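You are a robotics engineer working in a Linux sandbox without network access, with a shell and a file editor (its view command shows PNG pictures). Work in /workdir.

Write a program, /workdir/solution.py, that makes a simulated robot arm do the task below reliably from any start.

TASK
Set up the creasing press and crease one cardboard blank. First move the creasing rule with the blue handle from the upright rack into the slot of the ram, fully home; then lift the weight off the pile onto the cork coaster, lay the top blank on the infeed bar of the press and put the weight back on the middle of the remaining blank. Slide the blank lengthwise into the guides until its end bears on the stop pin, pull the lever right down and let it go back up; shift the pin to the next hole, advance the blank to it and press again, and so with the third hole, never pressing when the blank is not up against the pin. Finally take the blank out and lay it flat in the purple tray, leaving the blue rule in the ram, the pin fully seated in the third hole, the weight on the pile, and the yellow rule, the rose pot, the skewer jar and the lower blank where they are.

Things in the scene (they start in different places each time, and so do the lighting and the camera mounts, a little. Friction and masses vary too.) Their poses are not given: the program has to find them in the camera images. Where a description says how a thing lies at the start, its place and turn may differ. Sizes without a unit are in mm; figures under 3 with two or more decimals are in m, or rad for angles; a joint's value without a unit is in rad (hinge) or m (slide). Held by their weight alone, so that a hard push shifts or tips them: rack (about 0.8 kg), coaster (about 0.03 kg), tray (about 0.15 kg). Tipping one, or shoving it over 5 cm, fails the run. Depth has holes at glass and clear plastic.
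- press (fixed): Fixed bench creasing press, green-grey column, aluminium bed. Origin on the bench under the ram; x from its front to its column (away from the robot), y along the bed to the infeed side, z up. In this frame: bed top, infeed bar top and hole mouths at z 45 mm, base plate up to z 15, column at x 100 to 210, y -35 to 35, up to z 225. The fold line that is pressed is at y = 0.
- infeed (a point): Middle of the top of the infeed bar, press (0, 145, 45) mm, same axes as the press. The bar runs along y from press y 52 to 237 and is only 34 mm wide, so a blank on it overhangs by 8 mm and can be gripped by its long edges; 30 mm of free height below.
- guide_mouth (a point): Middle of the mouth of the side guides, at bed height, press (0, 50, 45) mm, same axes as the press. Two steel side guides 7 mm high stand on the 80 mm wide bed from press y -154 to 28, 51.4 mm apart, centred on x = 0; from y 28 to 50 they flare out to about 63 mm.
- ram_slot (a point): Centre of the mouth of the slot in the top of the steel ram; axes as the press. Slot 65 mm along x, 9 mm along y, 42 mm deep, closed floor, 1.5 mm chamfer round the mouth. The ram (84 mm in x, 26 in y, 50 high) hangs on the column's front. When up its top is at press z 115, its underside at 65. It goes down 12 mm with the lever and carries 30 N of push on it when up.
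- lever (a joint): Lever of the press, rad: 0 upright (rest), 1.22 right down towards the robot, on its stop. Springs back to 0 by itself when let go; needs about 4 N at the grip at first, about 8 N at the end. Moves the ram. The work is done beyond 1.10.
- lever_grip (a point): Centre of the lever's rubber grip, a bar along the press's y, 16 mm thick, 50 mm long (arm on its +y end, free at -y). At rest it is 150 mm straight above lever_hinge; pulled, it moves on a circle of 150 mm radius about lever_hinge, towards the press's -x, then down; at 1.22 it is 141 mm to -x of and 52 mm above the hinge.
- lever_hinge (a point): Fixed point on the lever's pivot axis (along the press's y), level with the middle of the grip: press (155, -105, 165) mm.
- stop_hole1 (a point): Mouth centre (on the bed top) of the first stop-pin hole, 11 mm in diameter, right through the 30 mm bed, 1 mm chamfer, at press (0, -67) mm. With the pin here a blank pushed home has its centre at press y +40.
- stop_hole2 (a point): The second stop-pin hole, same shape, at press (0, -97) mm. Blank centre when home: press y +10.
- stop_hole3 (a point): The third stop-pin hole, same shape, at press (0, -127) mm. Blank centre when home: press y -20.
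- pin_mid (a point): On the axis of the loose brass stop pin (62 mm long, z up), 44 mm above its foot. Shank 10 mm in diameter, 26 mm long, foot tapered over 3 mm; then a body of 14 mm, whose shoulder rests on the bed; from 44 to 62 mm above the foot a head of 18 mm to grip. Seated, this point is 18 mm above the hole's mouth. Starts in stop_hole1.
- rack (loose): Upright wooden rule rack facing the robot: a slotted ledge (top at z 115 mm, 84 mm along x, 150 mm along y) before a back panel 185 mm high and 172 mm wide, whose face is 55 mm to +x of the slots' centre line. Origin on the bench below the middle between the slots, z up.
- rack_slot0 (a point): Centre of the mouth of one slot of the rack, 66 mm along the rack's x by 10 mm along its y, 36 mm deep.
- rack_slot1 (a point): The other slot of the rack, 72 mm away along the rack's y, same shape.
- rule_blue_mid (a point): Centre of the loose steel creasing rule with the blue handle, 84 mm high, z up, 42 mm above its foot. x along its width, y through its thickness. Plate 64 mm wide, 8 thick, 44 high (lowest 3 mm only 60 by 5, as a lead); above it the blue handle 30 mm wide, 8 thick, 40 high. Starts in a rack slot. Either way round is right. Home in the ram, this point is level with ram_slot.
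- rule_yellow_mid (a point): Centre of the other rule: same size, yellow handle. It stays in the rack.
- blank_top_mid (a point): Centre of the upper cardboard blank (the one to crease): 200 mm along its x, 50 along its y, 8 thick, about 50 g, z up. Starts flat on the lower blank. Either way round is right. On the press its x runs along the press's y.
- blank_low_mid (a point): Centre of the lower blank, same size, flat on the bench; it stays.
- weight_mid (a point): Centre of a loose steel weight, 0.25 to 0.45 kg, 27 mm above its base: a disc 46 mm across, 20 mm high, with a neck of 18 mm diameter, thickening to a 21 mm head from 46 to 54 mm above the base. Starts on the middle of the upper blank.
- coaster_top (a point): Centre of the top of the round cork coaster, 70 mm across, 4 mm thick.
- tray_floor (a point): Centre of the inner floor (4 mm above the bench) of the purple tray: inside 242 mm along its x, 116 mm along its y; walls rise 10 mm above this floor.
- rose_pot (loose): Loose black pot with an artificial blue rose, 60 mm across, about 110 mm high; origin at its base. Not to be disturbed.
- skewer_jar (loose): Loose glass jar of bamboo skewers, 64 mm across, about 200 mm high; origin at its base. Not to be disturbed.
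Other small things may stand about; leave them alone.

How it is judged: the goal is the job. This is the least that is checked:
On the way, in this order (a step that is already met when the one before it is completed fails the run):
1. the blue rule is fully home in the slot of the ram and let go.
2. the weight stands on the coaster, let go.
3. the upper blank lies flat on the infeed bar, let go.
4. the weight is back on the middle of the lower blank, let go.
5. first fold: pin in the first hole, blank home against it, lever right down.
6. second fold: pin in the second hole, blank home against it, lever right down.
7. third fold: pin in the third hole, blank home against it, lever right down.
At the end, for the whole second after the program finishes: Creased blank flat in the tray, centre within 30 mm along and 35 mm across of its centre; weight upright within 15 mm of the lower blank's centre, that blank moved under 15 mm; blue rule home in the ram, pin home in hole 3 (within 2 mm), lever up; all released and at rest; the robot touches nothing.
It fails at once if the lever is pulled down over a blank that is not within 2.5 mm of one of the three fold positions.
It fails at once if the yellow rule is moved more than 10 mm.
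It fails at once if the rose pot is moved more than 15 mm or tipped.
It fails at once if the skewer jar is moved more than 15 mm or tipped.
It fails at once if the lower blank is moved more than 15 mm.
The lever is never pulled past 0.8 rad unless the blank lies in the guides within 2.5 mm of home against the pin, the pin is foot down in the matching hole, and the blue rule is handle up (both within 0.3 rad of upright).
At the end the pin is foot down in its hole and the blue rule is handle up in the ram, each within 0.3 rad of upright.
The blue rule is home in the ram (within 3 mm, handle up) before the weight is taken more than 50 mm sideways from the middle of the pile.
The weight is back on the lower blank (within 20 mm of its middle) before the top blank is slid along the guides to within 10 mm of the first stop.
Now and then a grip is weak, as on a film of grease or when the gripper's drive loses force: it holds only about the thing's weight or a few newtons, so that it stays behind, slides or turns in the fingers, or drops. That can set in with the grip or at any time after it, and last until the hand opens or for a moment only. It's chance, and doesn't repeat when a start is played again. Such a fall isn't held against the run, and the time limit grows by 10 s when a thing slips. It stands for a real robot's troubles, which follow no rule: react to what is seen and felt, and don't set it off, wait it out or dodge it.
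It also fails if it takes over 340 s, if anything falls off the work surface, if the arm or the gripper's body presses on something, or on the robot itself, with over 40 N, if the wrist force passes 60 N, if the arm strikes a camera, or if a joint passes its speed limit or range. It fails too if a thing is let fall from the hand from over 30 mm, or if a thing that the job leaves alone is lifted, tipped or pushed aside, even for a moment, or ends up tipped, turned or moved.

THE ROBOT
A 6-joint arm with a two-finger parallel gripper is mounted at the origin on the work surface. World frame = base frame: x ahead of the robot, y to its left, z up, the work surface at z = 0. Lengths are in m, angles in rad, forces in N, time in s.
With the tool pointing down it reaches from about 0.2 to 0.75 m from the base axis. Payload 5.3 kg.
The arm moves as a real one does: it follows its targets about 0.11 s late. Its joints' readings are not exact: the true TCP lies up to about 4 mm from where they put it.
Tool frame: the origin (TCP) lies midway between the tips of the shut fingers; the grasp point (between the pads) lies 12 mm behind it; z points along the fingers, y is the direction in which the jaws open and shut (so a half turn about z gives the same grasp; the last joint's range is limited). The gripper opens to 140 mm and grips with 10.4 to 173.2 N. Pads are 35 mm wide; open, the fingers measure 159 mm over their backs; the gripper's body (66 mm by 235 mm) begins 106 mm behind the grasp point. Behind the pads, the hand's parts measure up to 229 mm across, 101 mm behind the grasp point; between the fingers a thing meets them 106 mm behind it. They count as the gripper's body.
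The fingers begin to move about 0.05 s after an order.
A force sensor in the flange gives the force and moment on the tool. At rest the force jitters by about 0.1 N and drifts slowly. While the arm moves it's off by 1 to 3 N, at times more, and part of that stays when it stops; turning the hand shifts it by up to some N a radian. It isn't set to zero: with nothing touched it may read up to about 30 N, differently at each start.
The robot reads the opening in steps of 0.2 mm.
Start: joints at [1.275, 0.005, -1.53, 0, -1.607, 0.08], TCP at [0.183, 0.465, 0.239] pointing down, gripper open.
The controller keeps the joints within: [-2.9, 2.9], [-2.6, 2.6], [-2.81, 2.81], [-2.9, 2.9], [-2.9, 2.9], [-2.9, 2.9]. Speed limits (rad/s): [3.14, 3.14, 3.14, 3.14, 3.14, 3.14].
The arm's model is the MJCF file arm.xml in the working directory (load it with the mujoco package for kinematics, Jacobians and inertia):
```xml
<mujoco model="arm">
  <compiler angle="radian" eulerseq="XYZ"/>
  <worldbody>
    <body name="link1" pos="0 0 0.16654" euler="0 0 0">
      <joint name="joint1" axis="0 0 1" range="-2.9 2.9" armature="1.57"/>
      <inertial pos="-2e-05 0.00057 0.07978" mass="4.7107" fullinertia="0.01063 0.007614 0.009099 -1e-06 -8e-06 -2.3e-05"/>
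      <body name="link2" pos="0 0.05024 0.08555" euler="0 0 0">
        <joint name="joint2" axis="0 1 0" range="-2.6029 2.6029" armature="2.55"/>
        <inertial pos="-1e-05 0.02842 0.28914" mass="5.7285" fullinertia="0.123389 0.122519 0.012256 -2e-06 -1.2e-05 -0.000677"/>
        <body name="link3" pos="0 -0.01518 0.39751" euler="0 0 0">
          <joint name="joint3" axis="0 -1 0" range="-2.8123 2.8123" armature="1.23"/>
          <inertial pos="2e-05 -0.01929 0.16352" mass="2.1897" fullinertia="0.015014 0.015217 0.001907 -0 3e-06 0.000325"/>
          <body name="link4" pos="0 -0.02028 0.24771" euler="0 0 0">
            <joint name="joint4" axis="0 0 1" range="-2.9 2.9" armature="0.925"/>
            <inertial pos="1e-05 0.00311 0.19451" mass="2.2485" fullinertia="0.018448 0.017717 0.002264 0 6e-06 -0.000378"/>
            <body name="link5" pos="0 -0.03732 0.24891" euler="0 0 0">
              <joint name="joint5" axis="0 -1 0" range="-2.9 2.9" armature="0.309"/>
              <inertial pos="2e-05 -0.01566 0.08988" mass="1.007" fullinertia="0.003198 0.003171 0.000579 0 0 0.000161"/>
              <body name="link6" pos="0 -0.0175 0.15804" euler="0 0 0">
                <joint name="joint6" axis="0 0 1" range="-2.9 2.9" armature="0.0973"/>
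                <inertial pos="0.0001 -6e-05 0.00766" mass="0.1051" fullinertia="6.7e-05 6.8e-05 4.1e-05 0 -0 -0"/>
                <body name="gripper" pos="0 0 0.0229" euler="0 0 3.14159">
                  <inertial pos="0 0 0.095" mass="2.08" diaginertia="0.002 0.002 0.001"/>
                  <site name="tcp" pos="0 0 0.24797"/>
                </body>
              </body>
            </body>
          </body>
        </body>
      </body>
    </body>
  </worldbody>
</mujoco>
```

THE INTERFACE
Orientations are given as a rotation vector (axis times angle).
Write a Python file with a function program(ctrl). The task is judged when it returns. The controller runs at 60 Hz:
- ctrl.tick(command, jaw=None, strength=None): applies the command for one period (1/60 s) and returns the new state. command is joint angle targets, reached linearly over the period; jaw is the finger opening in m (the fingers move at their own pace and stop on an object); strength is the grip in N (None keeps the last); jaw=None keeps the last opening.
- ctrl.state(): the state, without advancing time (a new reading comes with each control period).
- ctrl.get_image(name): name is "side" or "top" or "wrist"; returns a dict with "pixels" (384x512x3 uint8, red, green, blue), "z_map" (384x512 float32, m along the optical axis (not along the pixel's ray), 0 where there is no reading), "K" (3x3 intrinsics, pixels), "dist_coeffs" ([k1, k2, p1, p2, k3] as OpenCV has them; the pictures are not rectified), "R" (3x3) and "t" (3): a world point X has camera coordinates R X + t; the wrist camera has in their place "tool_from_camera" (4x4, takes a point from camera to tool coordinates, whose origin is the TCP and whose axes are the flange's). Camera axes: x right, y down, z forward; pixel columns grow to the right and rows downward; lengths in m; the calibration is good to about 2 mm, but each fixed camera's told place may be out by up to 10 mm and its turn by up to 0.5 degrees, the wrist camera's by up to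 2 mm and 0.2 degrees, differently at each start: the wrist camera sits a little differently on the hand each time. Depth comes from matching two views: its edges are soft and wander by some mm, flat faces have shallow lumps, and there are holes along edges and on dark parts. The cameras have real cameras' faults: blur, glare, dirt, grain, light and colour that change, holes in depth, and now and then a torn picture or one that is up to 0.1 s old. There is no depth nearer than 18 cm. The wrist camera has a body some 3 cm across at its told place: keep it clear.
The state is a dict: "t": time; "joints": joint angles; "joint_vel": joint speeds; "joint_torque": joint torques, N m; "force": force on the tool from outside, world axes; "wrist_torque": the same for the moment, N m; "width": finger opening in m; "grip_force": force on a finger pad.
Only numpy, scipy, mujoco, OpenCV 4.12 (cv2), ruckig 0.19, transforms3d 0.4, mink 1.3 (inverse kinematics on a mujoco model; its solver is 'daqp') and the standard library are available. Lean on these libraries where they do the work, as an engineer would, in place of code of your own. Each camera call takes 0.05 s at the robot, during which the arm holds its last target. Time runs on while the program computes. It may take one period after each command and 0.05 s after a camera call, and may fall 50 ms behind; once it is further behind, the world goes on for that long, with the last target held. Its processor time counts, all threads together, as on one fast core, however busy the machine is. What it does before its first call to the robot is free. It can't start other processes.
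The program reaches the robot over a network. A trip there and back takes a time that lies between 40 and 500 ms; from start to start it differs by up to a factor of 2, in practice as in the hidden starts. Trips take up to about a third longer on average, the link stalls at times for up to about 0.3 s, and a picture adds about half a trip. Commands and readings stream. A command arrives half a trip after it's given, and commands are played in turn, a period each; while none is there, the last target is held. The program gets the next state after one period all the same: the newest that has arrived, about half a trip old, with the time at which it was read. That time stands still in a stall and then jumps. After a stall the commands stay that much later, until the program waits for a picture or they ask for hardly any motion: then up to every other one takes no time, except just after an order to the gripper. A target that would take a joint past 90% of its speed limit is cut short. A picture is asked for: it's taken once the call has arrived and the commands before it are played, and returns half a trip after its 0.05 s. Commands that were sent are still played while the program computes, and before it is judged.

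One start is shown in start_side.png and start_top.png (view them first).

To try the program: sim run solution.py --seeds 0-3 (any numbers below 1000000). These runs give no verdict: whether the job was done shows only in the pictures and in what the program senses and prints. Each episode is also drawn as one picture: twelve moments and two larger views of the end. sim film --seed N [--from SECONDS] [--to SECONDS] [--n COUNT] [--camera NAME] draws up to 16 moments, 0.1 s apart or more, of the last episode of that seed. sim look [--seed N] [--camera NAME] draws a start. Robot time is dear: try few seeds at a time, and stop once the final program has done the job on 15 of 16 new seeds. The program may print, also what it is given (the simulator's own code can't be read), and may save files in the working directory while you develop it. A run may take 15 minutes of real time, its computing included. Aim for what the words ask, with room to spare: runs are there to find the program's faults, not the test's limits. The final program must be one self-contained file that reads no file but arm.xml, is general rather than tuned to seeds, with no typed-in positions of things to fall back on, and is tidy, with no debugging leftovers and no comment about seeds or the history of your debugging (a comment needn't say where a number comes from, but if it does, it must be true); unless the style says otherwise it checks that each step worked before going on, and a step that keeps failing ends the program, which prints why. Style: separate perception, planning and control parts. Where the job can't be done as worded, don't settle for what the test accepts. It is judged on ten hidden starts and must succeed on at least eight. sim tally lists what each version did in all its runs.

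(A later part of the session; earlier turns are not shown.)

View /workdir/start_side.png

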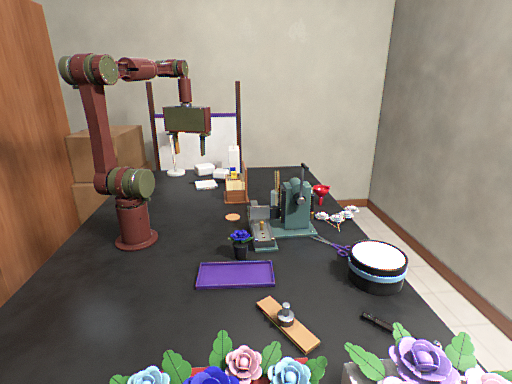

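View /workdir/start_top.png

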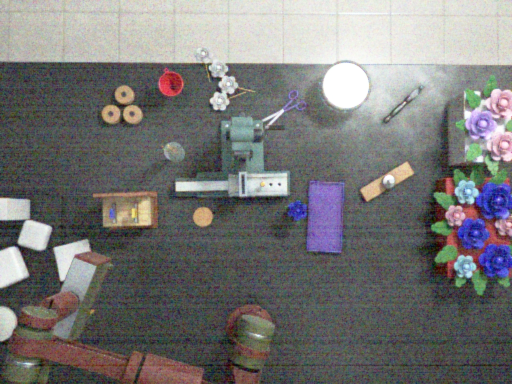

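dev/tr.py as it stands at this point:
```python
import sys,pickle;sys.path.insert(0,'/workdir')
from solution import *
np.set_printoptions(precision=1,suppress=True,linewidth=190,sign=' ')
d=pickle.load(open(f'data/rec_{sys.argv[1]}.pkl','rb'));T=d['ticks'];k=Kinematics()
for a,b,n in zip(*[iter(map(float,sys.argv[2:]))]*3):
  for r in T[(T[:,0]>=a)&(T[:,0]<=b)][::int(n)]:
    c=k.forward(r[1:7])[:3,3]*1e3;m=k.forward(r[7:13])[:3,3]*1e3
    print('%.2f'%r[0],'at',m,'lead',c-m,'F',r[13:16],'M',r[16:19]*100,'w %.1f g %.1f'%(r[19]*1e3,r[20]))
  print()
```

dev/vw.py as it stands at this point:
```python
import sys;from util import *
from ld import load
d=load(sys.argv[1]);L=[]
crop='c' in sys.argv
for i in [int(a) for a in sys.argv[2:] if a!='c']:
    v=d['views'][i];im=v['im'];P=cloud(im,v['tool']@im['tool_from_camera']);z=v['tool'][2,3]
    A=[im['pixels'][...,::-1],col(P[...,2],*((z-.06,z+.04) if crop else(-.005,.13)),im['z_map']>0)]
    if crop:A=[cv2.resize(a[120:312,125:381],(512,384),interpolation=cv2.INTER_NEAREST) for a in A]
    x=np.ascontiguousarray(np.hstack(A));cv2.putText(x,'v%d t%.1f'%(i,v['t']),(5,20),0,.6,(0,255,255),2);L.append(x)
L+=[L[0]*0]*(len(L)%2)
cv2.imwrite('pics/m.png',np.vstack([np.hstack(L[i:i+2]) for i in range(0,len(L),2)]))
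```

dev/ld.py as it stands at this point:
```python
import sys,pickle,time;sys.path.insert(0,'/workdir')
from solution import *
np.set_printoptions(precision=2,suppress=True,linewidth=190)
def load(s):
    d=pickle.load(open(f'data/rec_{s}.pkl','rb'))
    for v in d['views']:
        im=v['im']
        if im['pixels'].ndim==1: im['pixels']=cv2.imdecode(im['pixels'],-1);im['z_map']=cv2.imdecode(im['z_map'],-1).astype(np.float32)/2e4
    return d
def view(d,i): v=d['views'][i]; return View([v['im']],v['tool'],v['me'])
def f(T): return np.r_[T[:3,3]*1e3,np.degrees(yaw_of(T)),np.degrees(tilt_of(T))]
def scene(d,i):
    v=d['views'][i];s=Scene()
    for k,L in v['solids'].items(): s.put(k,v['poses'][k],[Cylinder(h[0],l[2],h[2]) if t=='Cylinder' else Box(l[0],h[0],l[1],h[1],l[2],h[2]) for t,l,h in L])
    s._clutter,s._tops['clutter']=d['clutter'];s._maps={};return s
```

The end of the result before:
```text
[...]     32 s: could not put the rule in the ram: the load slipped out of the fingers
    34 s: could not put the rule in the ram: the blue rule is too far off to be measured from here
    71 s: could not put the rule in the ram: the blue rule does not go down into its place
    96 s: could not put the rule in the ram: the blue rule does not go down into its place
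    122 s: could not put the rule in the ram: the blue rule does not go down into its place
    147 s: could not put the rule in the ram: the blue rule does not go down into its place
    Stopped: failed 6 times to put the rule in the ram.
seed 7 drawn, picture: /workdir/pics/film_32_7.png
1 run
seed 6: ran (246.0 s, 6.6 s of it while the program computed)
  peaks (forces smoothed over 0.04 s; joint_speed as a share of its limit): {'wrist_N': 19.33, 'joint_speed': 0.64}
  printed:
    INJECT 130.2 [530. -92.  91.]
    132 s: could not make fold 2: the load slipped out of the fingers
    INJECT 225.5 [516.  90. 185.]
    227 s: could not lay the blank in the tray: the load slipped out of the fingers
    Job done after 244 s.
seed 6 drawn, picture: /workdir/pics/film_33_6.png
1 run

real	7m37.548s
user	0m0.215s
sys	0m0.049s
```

```bash
cd /workdir; F='choose_grasp.*None|top_height|fit_outline'; awk -F- '$1>27' data/ev_1.txt | grep -vE "$F" | cut -c1-170; echo;  awk -F- '$1>31 && $1<44' data/ev_3.txt | grep -vE "$F"| cut -c1-170; echo; awk -F- '$1>31 && $1<72' data/ev_7.txt | grep -E "fallen|grip|feel|choose_grasp.*\.$"| cut -c1-170; grep -E 'feel\(\[.*45|blank_front|fallen|grip' data/ev_6.txt | cut -c1-150; python dev/tr.py 1 28.2 29.8 8; python dev/vw.py 3 8 10; cp pics/m.png pics/m0.png; python dev/vw.py 7 10 11 12 13;cp pics/m.png pics/m1.png; python dev/vw.py 1 10 11 12 13; python -c "
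import cv2,numpy as np
cv2.imwrite('pics/m.png',np.vstack([cv2.imread(f'pics/{n}.png') for n in('m0','m1','m')]))"
```

View /workdir/pics/m.png

```text
  28.2-  28.6 v5 cpu0.01 grip(8 80.00) -> True
  30.2-  32.2 v6 cpu0.19 locate(blue rule) -> .
  32.2-  32.2 v6 cpu0.02 choose_grasp(blue rule ([474.2 453.9 78.9 y-12.8 t0.0] [545.1 -18.1 73.9 y3.8 t0.0]) .) -> .
  34.7-  35.0 v6 cpu0.01 grip(8 80.00) -> True
  36.7-  36.7 v7 cpu0.03 pose_in_hand(. . blue rule .) -> None
  36.2-  36.7 v7 cpu0.09 check_grasp(blue rule) -> 0.00
  32.2-  36.7 v7 cpu0.28 pick(blue rule .) -> None
  36.7-  39.7 v7 cpu0.33 place(blue rule [545.1 -18.1 73.9 y3.8 t0.0] 73) -> EXC
  30.2-  40.4 v7 cpu0.84 transfer(blue rule [545.1 -18.1 73.9 y3.8 t0.0] 73 4) -> EXC
  43.7-  43.7 v9 cpu0.71 find_fallen(. . blue rule) -> [380.1 71.9 4.2 y-19.5 t90.0]
  40.4-  43.7 v9 cpu0.98 locate(blue rule) -> .
  43.7-  43.7 v9 cpu0.07 choose_grasp(blue rule ([380.1 71.9 4.2 y-19.5 t90.0] [545.1 -18.1 73.9 y3.8 t0.0]) .) -> .
  46.8-  47.2 v9 cpu0.01 grip(30 80.00) -> True
  43.7-  47.7 v9 cpu0.16 pick(blue rule .) -> None
  51.1-  51.1 v10 cpu0.53 pose_in_hand(. . blue rule .) -> [546.3 -34.3 158.8 y3.9 t12.9]
  52.1-  52.1 v11 cpu0.57 pose_in_hand(. . blue rule .) -> [546.4 -34.6 159.0 y3.9 t13.2]
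  50.0-  52.1 v11 cpu1.26 check_grasp(blue rule) -> 17.69
  54.2-  54.2 v12 cpu0.02 pose_in_hand(. . blue rule .) -> None
  53.2-  54.2 v12 cpu0.07 check_grasp(blue rule) -> 0.00
  55.2-  60.2 v12 cpu0.32 feel((0 0 -1) ((10 7) (43.50 20) (49.00 5)) 8.00) -> 46.84
  55.2-  60.2 v12 cpu0.32 lower(blue rule [545.1 -18.1 73.9 y3.8 t0.0]) -> True
  47.7-  61.6 v12 cpu2.07 place(blue rule [545.1 -18.1 73.9 y3.8 t0.0] 73) -> None
  61.6-  64.3 v13 cpu0.15 locate(blue rule) -> .
  40.4-  64.3 v13 cpu3.43 transfer(blue rule [545.1 -18.1 73.9 y3.8 t0.0] 73 4) -> .

  32.2-  33.3 v7 cpu0.07 check_grasp(blue rule) -> EXC
  35.7-  35.7 v9 cpu1.65 find_fallen(. . blue rule) -> [685.3 -171.5 4.8 y179.1 t90.0]
  33.7-  35.7 v9 cpu1.92 locate(blue rule) -> EXC
  33.7-  35.7 v9 cpu1.92 transfer(blue rule [530.2 -12.2 73.9 y0.4 t0.0] 73 4) -> EXC
  40.1-  40.1 v11 cpu2.51 find_fallen(. . blue rule) -> [683.7 -173.6 5.0 y177.2 t90.0]
  35.7-  40.1 v11 cpu2.82 locate(blue rule) -> .
  35.7-  40.1 v11 cpu2.96 transfer(blue rule [530.2 -12.2 73.9 y0.4 t0.0] 73 4) -> EXC
  40.1-  44.0 v13 cpu2.50 locate(blue rule) -> .
  40.1-  44.0 v13 cpu2.63 transfer(blue rule [530.2 -12.2 73.9 y0.4 t0.0] 73 4) -> EXC

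  34.3-  34.3 v8 cpu0.80 find_fallen(. . blue rule) -> [429.3 178.3 4.2 y-13.4 t90.0]
  37.5-  37.5 v10 cpu0.83 find_fallen(. . blue rule) -> [429.3 175.3 4.7 y-14.0 t90.0]
  37.5-  37.5 v10 cpu0.06 choose_grasp(blue rule ([429.3 175.3 4.7 y-14.0 t90.0] [553.5 -19.7 73.9 y-2.7 t0.0]) .) -> .
  40.5-  40.9 v10 cpu0.01 grip(30 80.00) -> True
  46.0-  48.3 v11 cpu0.14 feel((0 0 -1) ((10 7) (43.50 20) (49.00 5)) 8.00) -> 9.77
  50.3-  52.6 v13 cpu0.18 feel((0 0 -1) ((10 7) (43.50 20) (49.00 5)) 8.00) -> 9.85
  55.3-  57.2 v15 cpu0.11 feel((0 0 -1) ((10 7) (43.50 20) (49.00 5)) 8.00) -> 5.96
  59.7-  61.5 v17 cpu0.12 feel((0 0 -1) ((10 7) (43.50 20) (49.00 5)) 8.00) -> 5.87
  63.6-  65.3 v19 cpu0.11 feel((0 0 -1) ((10 7) (43.50 20) (49.00 5)) 8.00) -> 6.65
  67.7-  69.6 v21 cpu0.11 feel((0 0 -1) ((10 7) (43.50 20) (49.00 5)) 8.00) -> 9.09
  71.6-  73.8 v23 cpu0.15 feel((0 0 -1) ((10 7) (43.50 20) (49.00 5)) 8.00) -> 9.78
  28.4-  28.8 v5 cpu0.01 grip(8 80.00) -> True
  55.2-  55.5 v12 cpu0.01 grip(20 60.00) -> True
  72.4-  72.7 v15 cpu0.01 grip(50 40.00) -> True
  85.4-  85.8 v17 cpu0.01 grip(20 60.00) -> True
 100.6- 101.1 v19 cpu0.02 grip(50 20.00) -> True
 108.7- 111.2 v20 cpu0.19 feel([-0.03 -1.   -0.  ] ((14.08 45) (23.08 6)) 5.00) -> 19.33
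 115.2- 115.2 v21 cpu0.02 blank_front(. [531.4 -19.8 0.9 y-1.5 t0.0]) -> -60.74
 120.1- 122.0 v21 cpu0.13 feel([-0.34  0.01 -0.94] ((12 7)) 4.00) -> 4.45
 127.8- 128.2 v21 cpu0.01 grip(18 30.00) -> True
 134.4- 134.4 v25 cpu1.54 find_fallen(. . stop pin) -> [531.7 -100.6 50.2 y88.1 t85.0]
 139.3- 139.6 v25 cpu0.01 grip(18 30.00) -> True
 154.3- 157.2 v27 cpu0.21 feel([-0.03 -1.   -0.  ] ((34.00 45) (43.00 6)) 5.00) -> 39.40
 161.0- 161.0 v28 cpu0.03 blank_front(. [531.6 -20.0 0.9 y-1.5 t0.0]) -> -90.48
 173.3- 173.9 v28 cpu0.02 grip(18 30.00) -> True
 186.1- 189.0 v31 cpu0.22 feel([-0.03 -1.   -0.  ] ((34.00 45) (43.00 6)) 5.00) -> 39.37
 192.9- 192.9 v32 cpu0.02 blank_front(. [531.4 -19.8 1.0 y-1.5 t0.0]) -> -120.28
 207.3- 207.7 v33 cpu0.01 grip(50 20.00) -> True
 216.1- 216.5 v34 cpu0.01 grip(50 20.00) -> True
 223.1- 223.5 v35 cpu0.01 grip(50 40.00) -> True
 229.8- 229.8 v37 cpu0.61 find_fallen(. . top blank) -> [418.5 13.1 0.7 y79.2 t0.0]
 233.2- 233.5 v37 cpu0.01 grip(50 40.00) -> True
28.20 at [ 475.4  455.7  129.5] lead [-0.3  0.2 -0.2] F [-5.  -6.  -2.8] M [ -2.3   6.8 -13.5] w 21.1 g 0.0
28.33 at [ 475.4  455.6  129.4] lead [-0.4  0.3 -0.1] F [-4.7 -6.6 -3.1] M [ -2.3   6.8 -13.9] w 21.1 g 0.0
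28.45 at [ 475.4  455.6  129.4] lead [-0.3  0.3 -0. ] F [-5.2 -7.3 -1.9] M [-44.4  17.2 -13.5] w 7.9 g 26.3
28.61 at [ 475.4  455.6  129.4] lead [-0.4  0.3 -0. ] F [-4.8 -6.5 -2.5] M [  0.9   5.7 -13.4] w 7.7 g 80.0
28.73 at [ 475.4  455.6  129.4] lead [-0.4  0.3  0.9] F [-5.  -6.1 -3.1] M [  5.1   5.  -13.2] w 7.9 g 8.1
28.87 at [ 475.4  455.6  129.4] lead [-0.4  0.3  4.7] F [-4.7 -6.3 -3.1] M [  5.    5.4 -13. ] w 7.9 g 7.6
29.01 at [ 475.4  455.6  129.4] lead [-0.3  0.3 11.5] F [-4.9 -5.9 -2.8] M [  4.6   5.6 -12.6] w 7.9 g 7.6
29.13 at [ 475.   455.1  131.7] lead [  0.1   0.8  17.1] F [-5.3 -6.3 -4.3] M [  0.8   6.7 -13. ] w 7.9 g 7.6
29.27 at [ 474.9  455.   139.2] lead [  0.2   0.9  17.6] F [-5.5 -6.6 -4.4] M [ -2.    6.3 -13.1] w 7.9 g 7.6
29.39 at [ 475.   455.1  146.6] lead [  0.1   0.8  17.6] F [-5.2 -5.8 -3.9] M [ -4.    7.6 -13.3] w 7.9 g 7.6
29.54 at [ 475.1  455.3  156. ] lead [-0.   0.6 12.8] F [-5.  -6.3 -4.4] M [ -1.4   6.7 -12.3] w 7.9 g 7.6
29.68 at [ 475.4  455.6  164.4] lead [-0.4  0.3  6. ] F [-4.6 -6.  -3.2] M [ -1.1   4.7 -12.8] w 3.6 g 0.0
29.80 at [ 475.5  455.7  169. ] lead [-0.5  0.2  1.5] F [-5.5 -6.4 -3.1] M [ -0.8   7.4 -14.2] w 0.4 g 0.0
```

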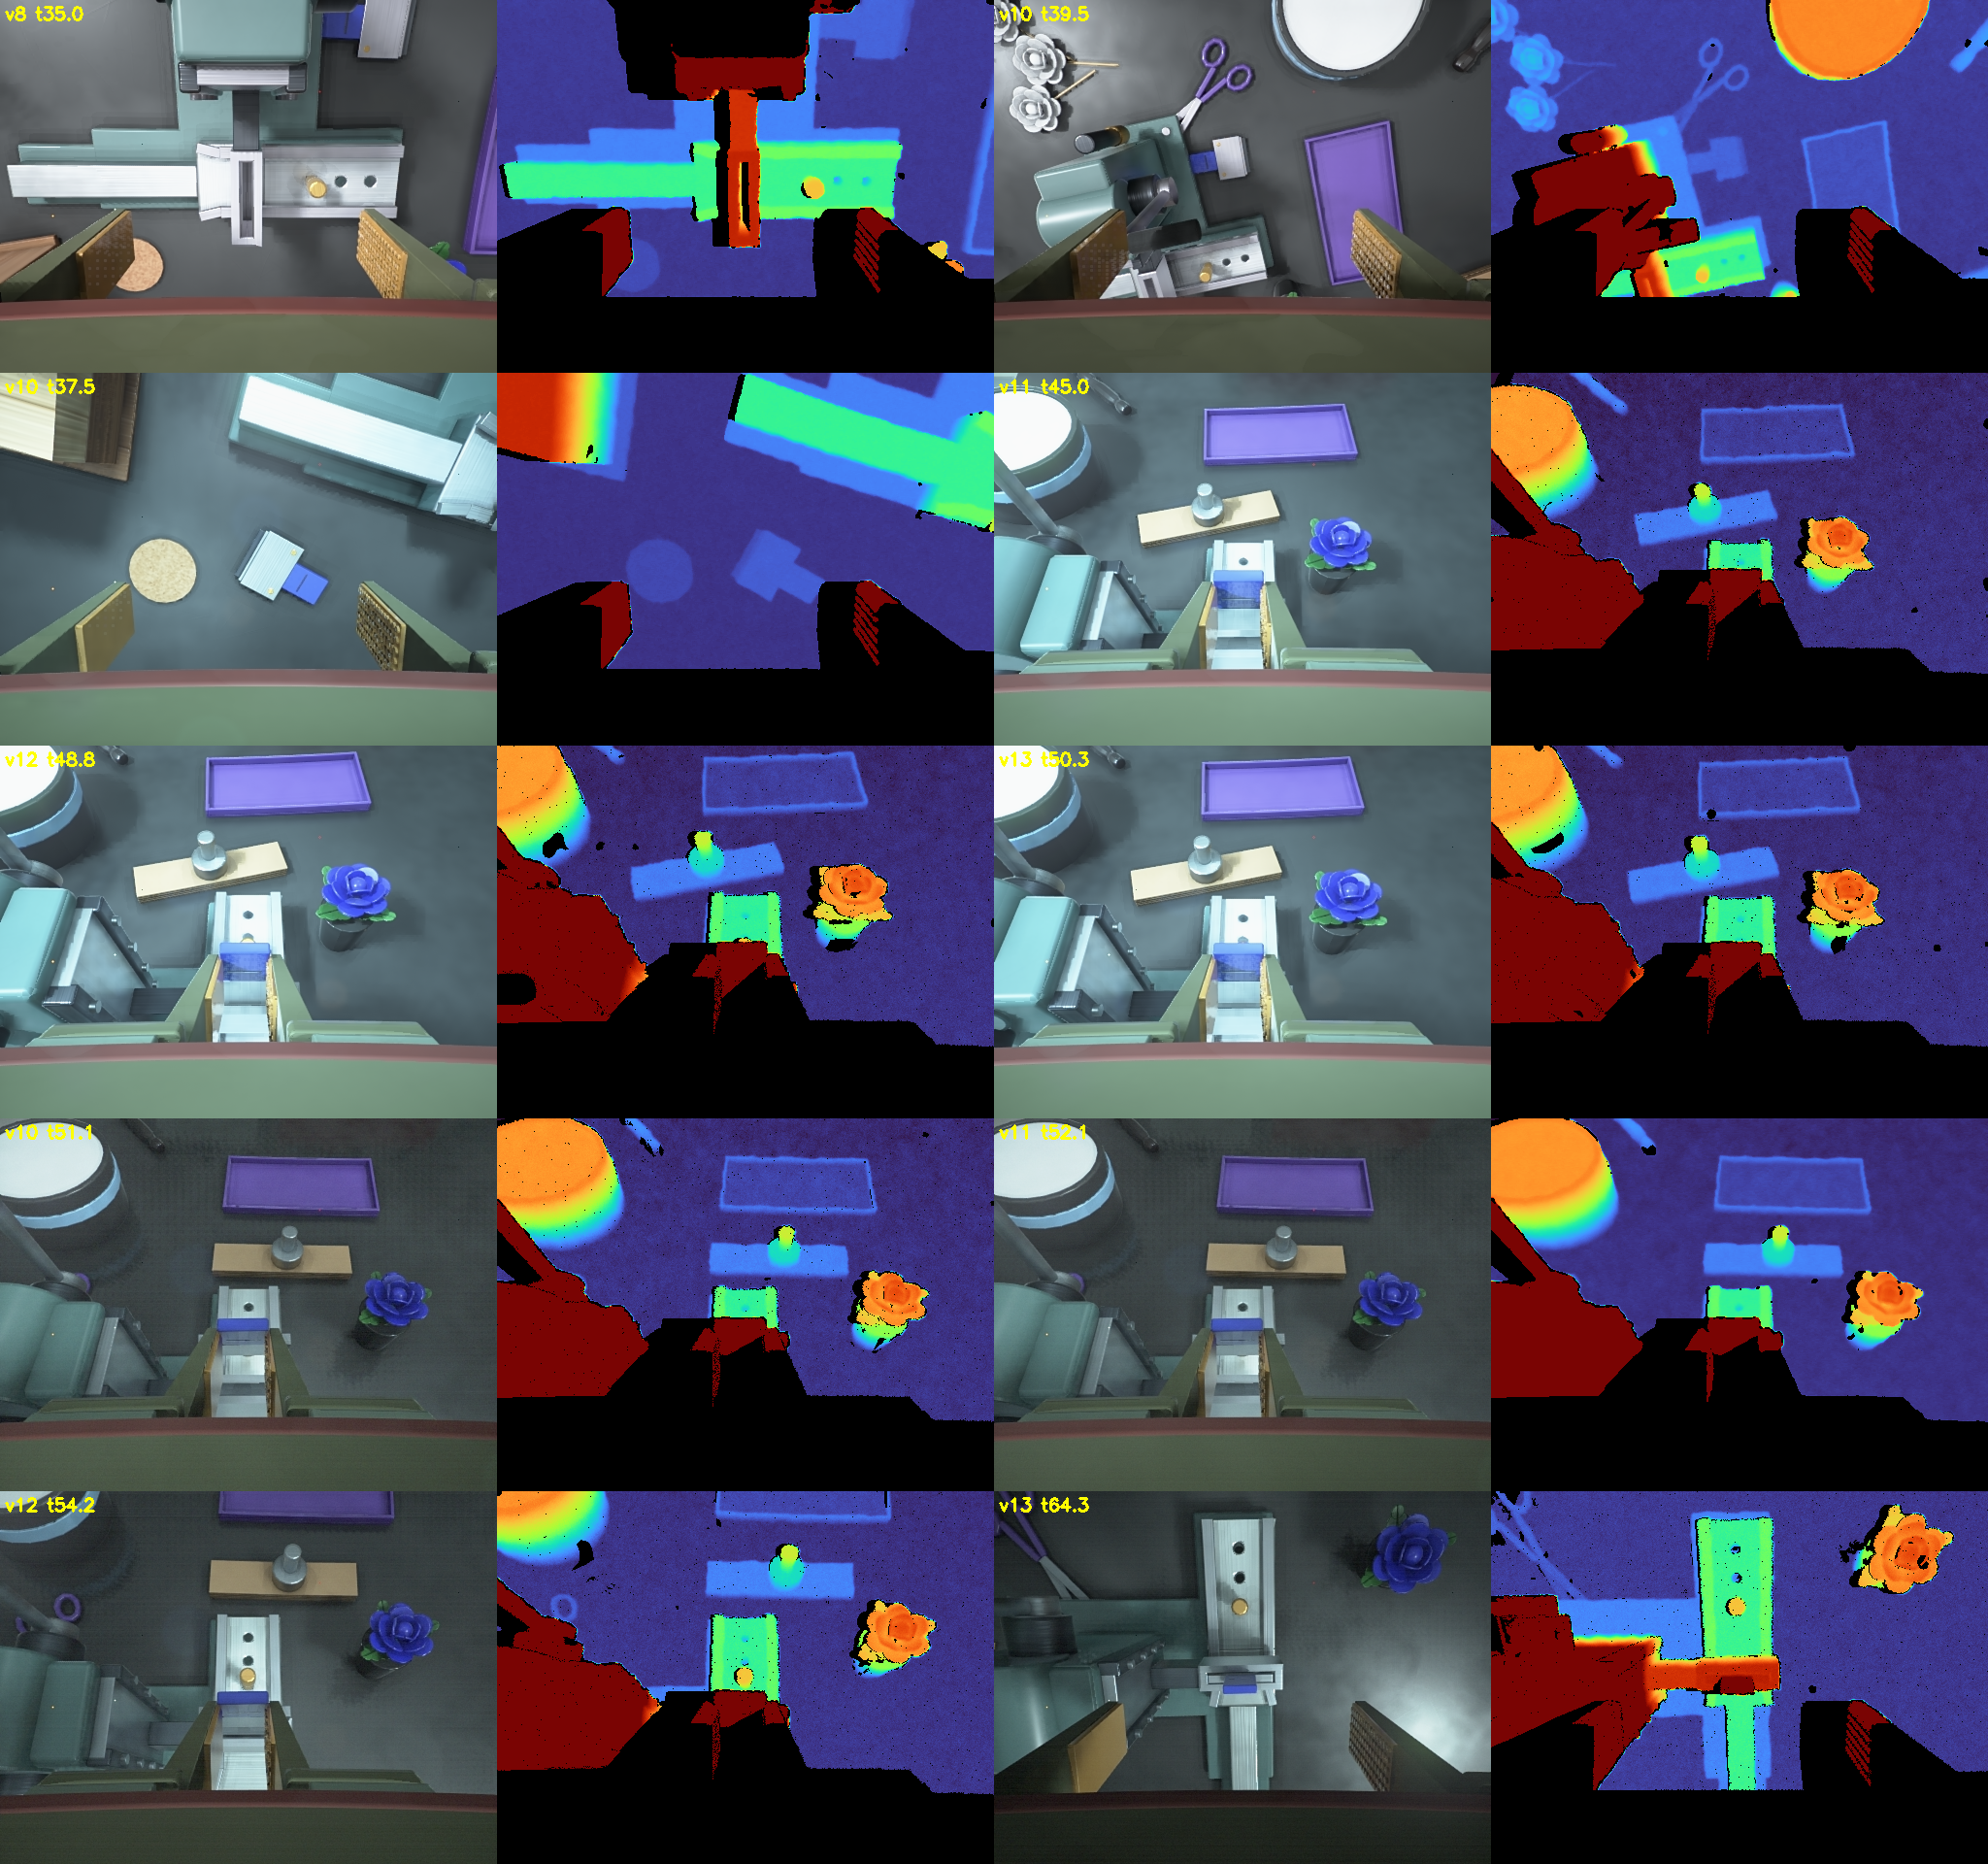

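```bash
cd /workdir; python dev/tr.py 7 46.2 49.0 10 55.5 57.6 14 60 62 14 64 65.7 14 68 70 14; python dev/tr.py 1 55.5 60.5 16; cat > dev/t7.py <<'E'
from ld import *
for s,i in((7,11),(7,12),(7,13),(7,23),(1,12)):
    d=load(s);v=view(d,i);g=Grasp(*d['views'][i]['grasp']);F=pose_in_hand(v,scene(d,i),RULE,Grasp(g.tool@shift(z=8),30));print(g.tool@np.linalg.inv(v.tool)@F*[1,1,1,1e3],d['views'][i]['me'])
E
python dev/t7.py
```

```text
46.21 at [554.1 -10.9 180.9] lead [-0.2  0.6 -0.4] F [-2.1 -7.7  0.1] M [181.6  -7.7 -10.5] w 27.1 g 80.0
46.38 at [554.1 -10.7 180.7] lead [-0.1  0.4 -0.1] F [-1.9 -7.6  0.3] M [183.   -7.2 -10.8] w 27.1 g 80.0
46.54 at [554.  -10.6 180.6] lead [-0.   0.3 -0.2] F [-1.9 -7.9 -0.5] M [182.5  -7.  -12.4] w 27.1 g 80.0
46.71 at [554.  -10.2 180.6] lead [-0.  -0.1 -1.4] F [-2.1 -8.1 -0.2] M [183.   -7.8 -11.2] w 27.1 g 80.0
46.86 at [554.2 -10.1 179.7] lead [-0.2 -0.2 -1.6] F [-2.4 -7.4  0.2] M [180.9  -8.7  -9.2] w 27.1 g 80.0
47.04 at [554.1 -10.2 178.1] lead [-0.2 -0.1 -1.2] F [-2.2 -7.9  0.4] M [176.8  -9.8  -8.8] w 27.1 g 80.0
47.20 at [553.8 -10.  176.7] lead [ 0.2 -0.3 -0.9] F [-1.8 -7.7  0.4] M [181.1  -8.1 -10.5] w 27.1 g 80.0
47.38 at [553.9 -10.  175.5] lead [ 0.1 -0.3 -1. ] F [-1.6 -8.1  0.8] M [182.1  -8.3 -10.5] w 27.1 g 80.0
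47.54 at [553.9 -10.1 174.4] lead [ 0.1 -0.2 -1. ] F [-1.7 -7.9  0.1] M [182.8  -7.6 -10.1] w 27.1 g 80.0
47.71 at [554.  -10.1 173.3] lead [ 0.  -0.2 -1.1] F [-1.2 -8.   0.1] M [182.5  -7.6 -10. ] w 27.1 g 80.0
47.86 at [554.  -10.1 172.3] lead [ 0.  -0.2 -1.3] F [-1.9 -7.8  0.6] M [182.8  -8.  -10.6] w 27.1 g 80.0
48.04 at [554.  -10.2 171.3] lead [ 0.  -0.1 -1.7] F [-2.3 -7.8  1.9] M [157.6  -4.7 -15.1] w 27.1 g 80.0
48.21 at [553.8 -10.4 170.9] lead [ 0.2  0.1 -4.1] F [-4.  -7.1  8. ] M [ 35.2  16.8 -45. ] w 27.1 g 80.0
48.38 at [553.3 -10.7 170. ] lead [ 0.5  0.3  0.7] F [-5.9 -6.8 19.9] M [-193.4   42.1  -88.1] w 27.1 g 80.3
48.52 at [553.2 -10.8 169.9] lead [ 0.5  0.4  0.9] F [-5.1 -7.  18.1] M [-165.    31.7  -77.1] w 27.1 g 80.3
48.84 at [553.2 -10.8 169.9] lead [ 0.5  0.4  1. ] F [-5.3 -6.5 17.9] M [-164.3   32.1  -76.2] w 27.1 g 80.3

55.52 at [554.2  -7.2 181. ] lead [-0.  -0.1 -0.4] F [-1.8 -7.9 -0.6] M [184.5  -6.1 -10.2] w 27.1 g 80.0
55.75 at [554.2  -7.2 181. ] lead [-0.1 -0.1 -1.3] F [-1.8 -7.9 -0.7] M [183.8  -7.3 -10.7] w 27.1 g 80.0
55.98 at [554.2  -7.1 180.9] lead [-0.  -0.2 -2.9] F [-1.8 -7.8 -0.7] M [183.4  -6.9 -11. ] w 27.1 g 80.0
56.22 at [554.1  -7.1 180.9] lead [ 0.  -0.2 -3.3] F [-2.  -8.1 -0.4] M [184.   -7.1 -11.1] w 27.1 g 80.0
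56.44 at [554.1  -7.1 180.1] lead [ 0.1 -0.2 -3.1] F [-2.4 -8.  -0.7] M [180.3  -2.5 -16.3] w 27.1 g 80.0
56.68 at [554.3  -7.2 177.2] lead [-0.1 -0.1 -1.9] F [-1.9 -7.7  0.3] M [182.5  -7.3 -11.4] w 27.1 g 80.0
56.91 at [554.2  -7.3 175.3] lead [-0.1  0.  -1.5] F [-2.  -7.6 -0.1] M [182.7  -7.6 -10.5] w 27.1 g 80.0
57.15 at [554.3  -7.4 174.6] lead [-0.2  0.1 -2.5] F [-0.8 -7.5  7.7] M [ 29.2 -14.9  13.1] w 27.1 g 80.0
57.38 at [554.3  -7.5 174.4] lead [-0.   0.1  0.2] F [ 0.3 -7.6 15. ] M [-117.7  -16.5   25.5] w 27.1 g 80.0

60.01 at [553.8 -13.4 180.6] lead [ 0.1  0.1 -0.1] F [-2.1 -7.5  0.1] M [182.7  -7.2 -11.2] w 27.1 g 80.0
60.24 at [553.9 -13.4 180.2] lead [-0.   0.1 -1.3] F [-1.7 -7.8  0. ] M [183.2  -7.4 -10.4] w 27.1 g 80.0
60.47 at [554.  -13.4 179.2] lead [-0.2  0.1 -2. ] F [-1.7 -7.2  0.1] M [184.1  -7.6 -10. ] w 27.1 g 80.0
60.70 at [554.1 -13.4 178.4] lead [-0.2  0.1 -2.6] F [-2.3 -7.4 -0.3] M [183.3  -7.6 -11.5] w 27.1 g 80.0
60.94 at [554.2 -13.4 177.9] lead [-0.3  0.1 -3.2] F [-2.  -7.8 -0.1] M [182.7  -6.8 -10.4] w 27.1 g 80.0
61.17 at [554.3 -13.4 176.8] lead [-0.4  0.1 -3.1] F [-2.5 -8.   0.3] M [181.7  -5.4 -12.4] w 27.1 g 80.0
61.39 at [554.2 -13.6 174.7] lead [-0.4  0.3 -2.6] F [-0.2 -7.2  8.3] M [ 33.2 -24.2  22.8] w 27.1 g 80.0
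61.62 at [554.3 -13.8 174.6] lead [-0.1  0.2  0. ] F [-1.1 -7.2  8.8] M [27.6 -4.2  6.5] w 27.1 g 80.0

64.01 at [557.3 -10.8 180.9] lead [-0.3  0.4 -1.2] F [-1.8 -7.9 -0.2] M [182.4  -7.8 -10.2] w 27.1 g 80.0
64.24 at [557.2 -10.7 180.4] lead [-0.2  0.2 -2.4] F [-1.9 -7.8 -0.4] M [183.8  -7.6 -10. ] w 27.1 g 80.0
64.47 at [557.  -10.5 179.7] lead [ 0.   0.1 -3.1] F [-2.1 -7.9 -0.4] M [183.1  -7.8 -10.5] w 27.1 g 80.0
64.71 at [557.2 -10.2 177.6] lead [-0.2 -0.3 -2.4] F [-2.3 -7.6 -0.2] M [183.9  -8.   -8.8] w 27.1 g 80.0
64.93 at [557.  -10.4 175.3] lead [-0.  -0.  -1.7] F [-1.9 -7.6  0. ] M [182.8  -7.8 -10.2] w 27.1 g 80.0
65.17 at [556.7 -10.7 174.1] lead [ 0.3  0.2 -2.1] F [-2.4 -7.9  6.2] M [ 74.3  -8.9 -17.9] w 27.1 g 80.0
65.41 at [556.6 -10.8 173.7] lead [ 0.1  0.1  0.2] F [-4.3 -7.6 11.8] M [-37.5  26.2 -56.3] w 27.1 g 80.1

68.00 at [550.8 -10.2 180.7] lead [ 0.2  0.1 -0.6] F [-2.1 -8.3 -0. ] M [183.8  -7.7 -11.1] w 27.1 g 80.0
68.24 at [550.3 -10.5 180.3] lead [ 0.7  0.3 -1.9] F [-1.3 -7.9 -0.2] M [182.3  -7.1 -10.6] w 27.1 g 80.0
68.47 at [549.7 -10.9 179.7] lead [ 1.3  0.7 -3. ] F [-2.1 -8.2  0.2] M [182.4  -8.3 -10.9] w 27.1 g 80.0
68.71 at [550.  -10.4 178.2] lead [ 1.   0.3 -2.7] F [-1.9 -7.8 -0.1] M [186.4  -7.6 -11.5] w 27.1 g 80.0
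68.94 at [550.8 -10.1 176.9] lead [ 0.2 -0.1 -3. ] F [-2.1 -8.2 -0.1] M [183.3  -6.9 -11.3] w 27.1 g 80.0
69.17 at [551.  -10.  174.5] lead [ 0.  -0.1 -2.3] F [-1.5 -8.   0.2] M [181.   -7.3 -10.7] w 27.1 g 80.0
69.41 at [551.  -10.1 172. ] lead [ 0.  -0.  -1.4] F [-1.6 -7.8  0.5] M [176.9  -7.4  -9.4] w 27.1 g 80.0
69.64 at [551.2 -10.2 171.3] lead [-0.1 -0.   0.2] F [ 1.3 -7.8 13.1] M [-71.1 -21.5  42.7] w 27.1 g 80.0

55.51 at [544.3  -5.3 180.2] lead [-0.1 -0.1 -0.1] F [-6.3  1.1 -6.4] M [151.3   6.8 -11.3] w 26.8 g 80.0
55.77 at [544.1  -5.1 179.8] lead [ 0.1 -0.3  0.2] F [-5.8  1.5 -5.6] M [151.1   6.3 -11. ] w 26.8 g 80.0
56.04 at [543.8  -5.3 179.4] lead [ 0.5 -0.1 -1. ] F [-6.5  1.4 -5.5] M [150.2   6.4 -11.3] w 26.8 g 80.0
56.31 at [544.   -5.2 177.5] lead [ 0.2 -0.2 -0.9] F [-6.6  1.3 -6.1] M [150.1   5.  -11.4] w 26.8 g 80.0
56.58 at [544.   -5.1 175.7] lead [ 0.2 -0.3 -1. ] F [-6.   0.8 -6.2] M [150.9   6.4 -10.4] w 26.8 g 80.0
56.83 at [544.   -5.1 173.9] lead [ 0.2 -0.3 -1.1] F [-6.2  1.2 -5.9] M [150.8   5.8 -11.6] w 26.8 g 80.0
57.11 at [544.   -5.1 171.9] lead [ 0.2 -0.3 -1. ] F [-6.3  1.4 -5.2] M [148.1   6.7 -11.3] w 26.8 g 80.0
57.38 at [544.   -5.1 170. ] lead [ 0.3 -0.3 -1.4] F [-6.2  1.8 -5.4] M [153.4   6.3 -10.6] w 26.8 g 80.0
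57.63 at [544.   -5.1 166.9] lead [ 0.3 -0.3 -3.4] F [-6.4  1.4 -5.8] M [151.8   6.5 -10.4] w 26.8 g 80.0
57.91 at [543.9  -5.  161.4] lead [ 0.4 -0.4 -3.2] F [-6.5  1.6 -5.9] M [153.5   5.9 -10.5] w 26.8 g 80.0
58.17 at [544.2  -5.4 156.4] lead [ 0.  -0.  -3.6] F [-6.5  1.1 -5.6] M [154.6   5.3 -11.3] w 26.8 g 80.0
58.43 at [544.2  -5.4 151.3] lead [ 0.   0.  -3.8] F [-6.3  1.  -5.7] M [156.6   7.6 -11.4] w 26.8 g 80.0
58.71 at [544.2  -5.4 145.8] lead [ 0.  -0.  -3.6] F [-5.9  1.  -5.8] M [157.2   6.5 -11.6] w 26.8 g 80.0
58.98 at [544.3  -5.4 140.5] lead [-0.  -0.  -3.6] F [-7.   1.6 -6.2] M [158.1   6.2 -12.4] w 26.8 g 80.0
59.15 at [544.2  -5.4 137. ] lead [ 0.   0.  -1.6] F [-6.1  1.7 -6.2] M [160.5   7.  -12.3] w 26.8 g 80.0
59.50 at [544.3  -5.3 135.5] lead [-0.  -0.1 -1.5] F [-6.4  1.2 -6. ] M [156.6   6.8 -11. ] w 26.8 g 80.0
59.76 at [544.2  -5.3 134.2] lead [ 0.1 -0.1 -1.5] F [-6.5  1.1 -6.3] M [157.8   6.4 -11.3] w 26.8 g 80.0
60.03 at [544.4  -5.7 133.3] lead [-0.1  0.3 -1.9] F [-7.8  2.  -2.5] M [126.8  27.6 -33.9] w 26.8 g 80.0
60.31 at [544.4  -6.  133.1] lead [-0.   0.2  0.1] F [-11.    3.6   5.6] M [ 29.3  82.5 -84.7] w 26.8 g 80.0

[[   1.      0.     -0.     -0.  ]
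 [  -0.      1.     -0.02    1.46]
 [  -0.      0.02    1.      1.41]
 [   0.      0.      0.   1000.  ]] [-0.66 -1.48  0.59]
[[   1.     -0.     -0.      0.  ]
 [  -0.      1.     -0.03    2.28]
 [   0.      0.03    1.      1.01]
 [   0.      0.      0.   1000.  ]] [-0.66 -1.48  0.59]
[[   1.     -0.     -0.      0.  ]
 [   0.      1.     -0.02    1.57]
 [  -0.      0.02    1.      1.16]
 [   0.      0.      0.   1000.  ]] [-0.66 -1.48  0.59]
[[   1.     -0.     -0.      0.  ]
 [   0.      1.     -0.01    0.52]
 [   0.      0.01    1.      1.5 ]
 [   0.      0.      0.   1000.  ]] [-0.66 -1.48  0.59]
[[   1.      0.      0.     -0.  ]
 [   0.      1.      0.01   -1.05]
 [  -0.     -0.01    1.      0.04]
 [   0.      0.      0.   1000.  ]] [-0.18 -0.29  1.59]
```

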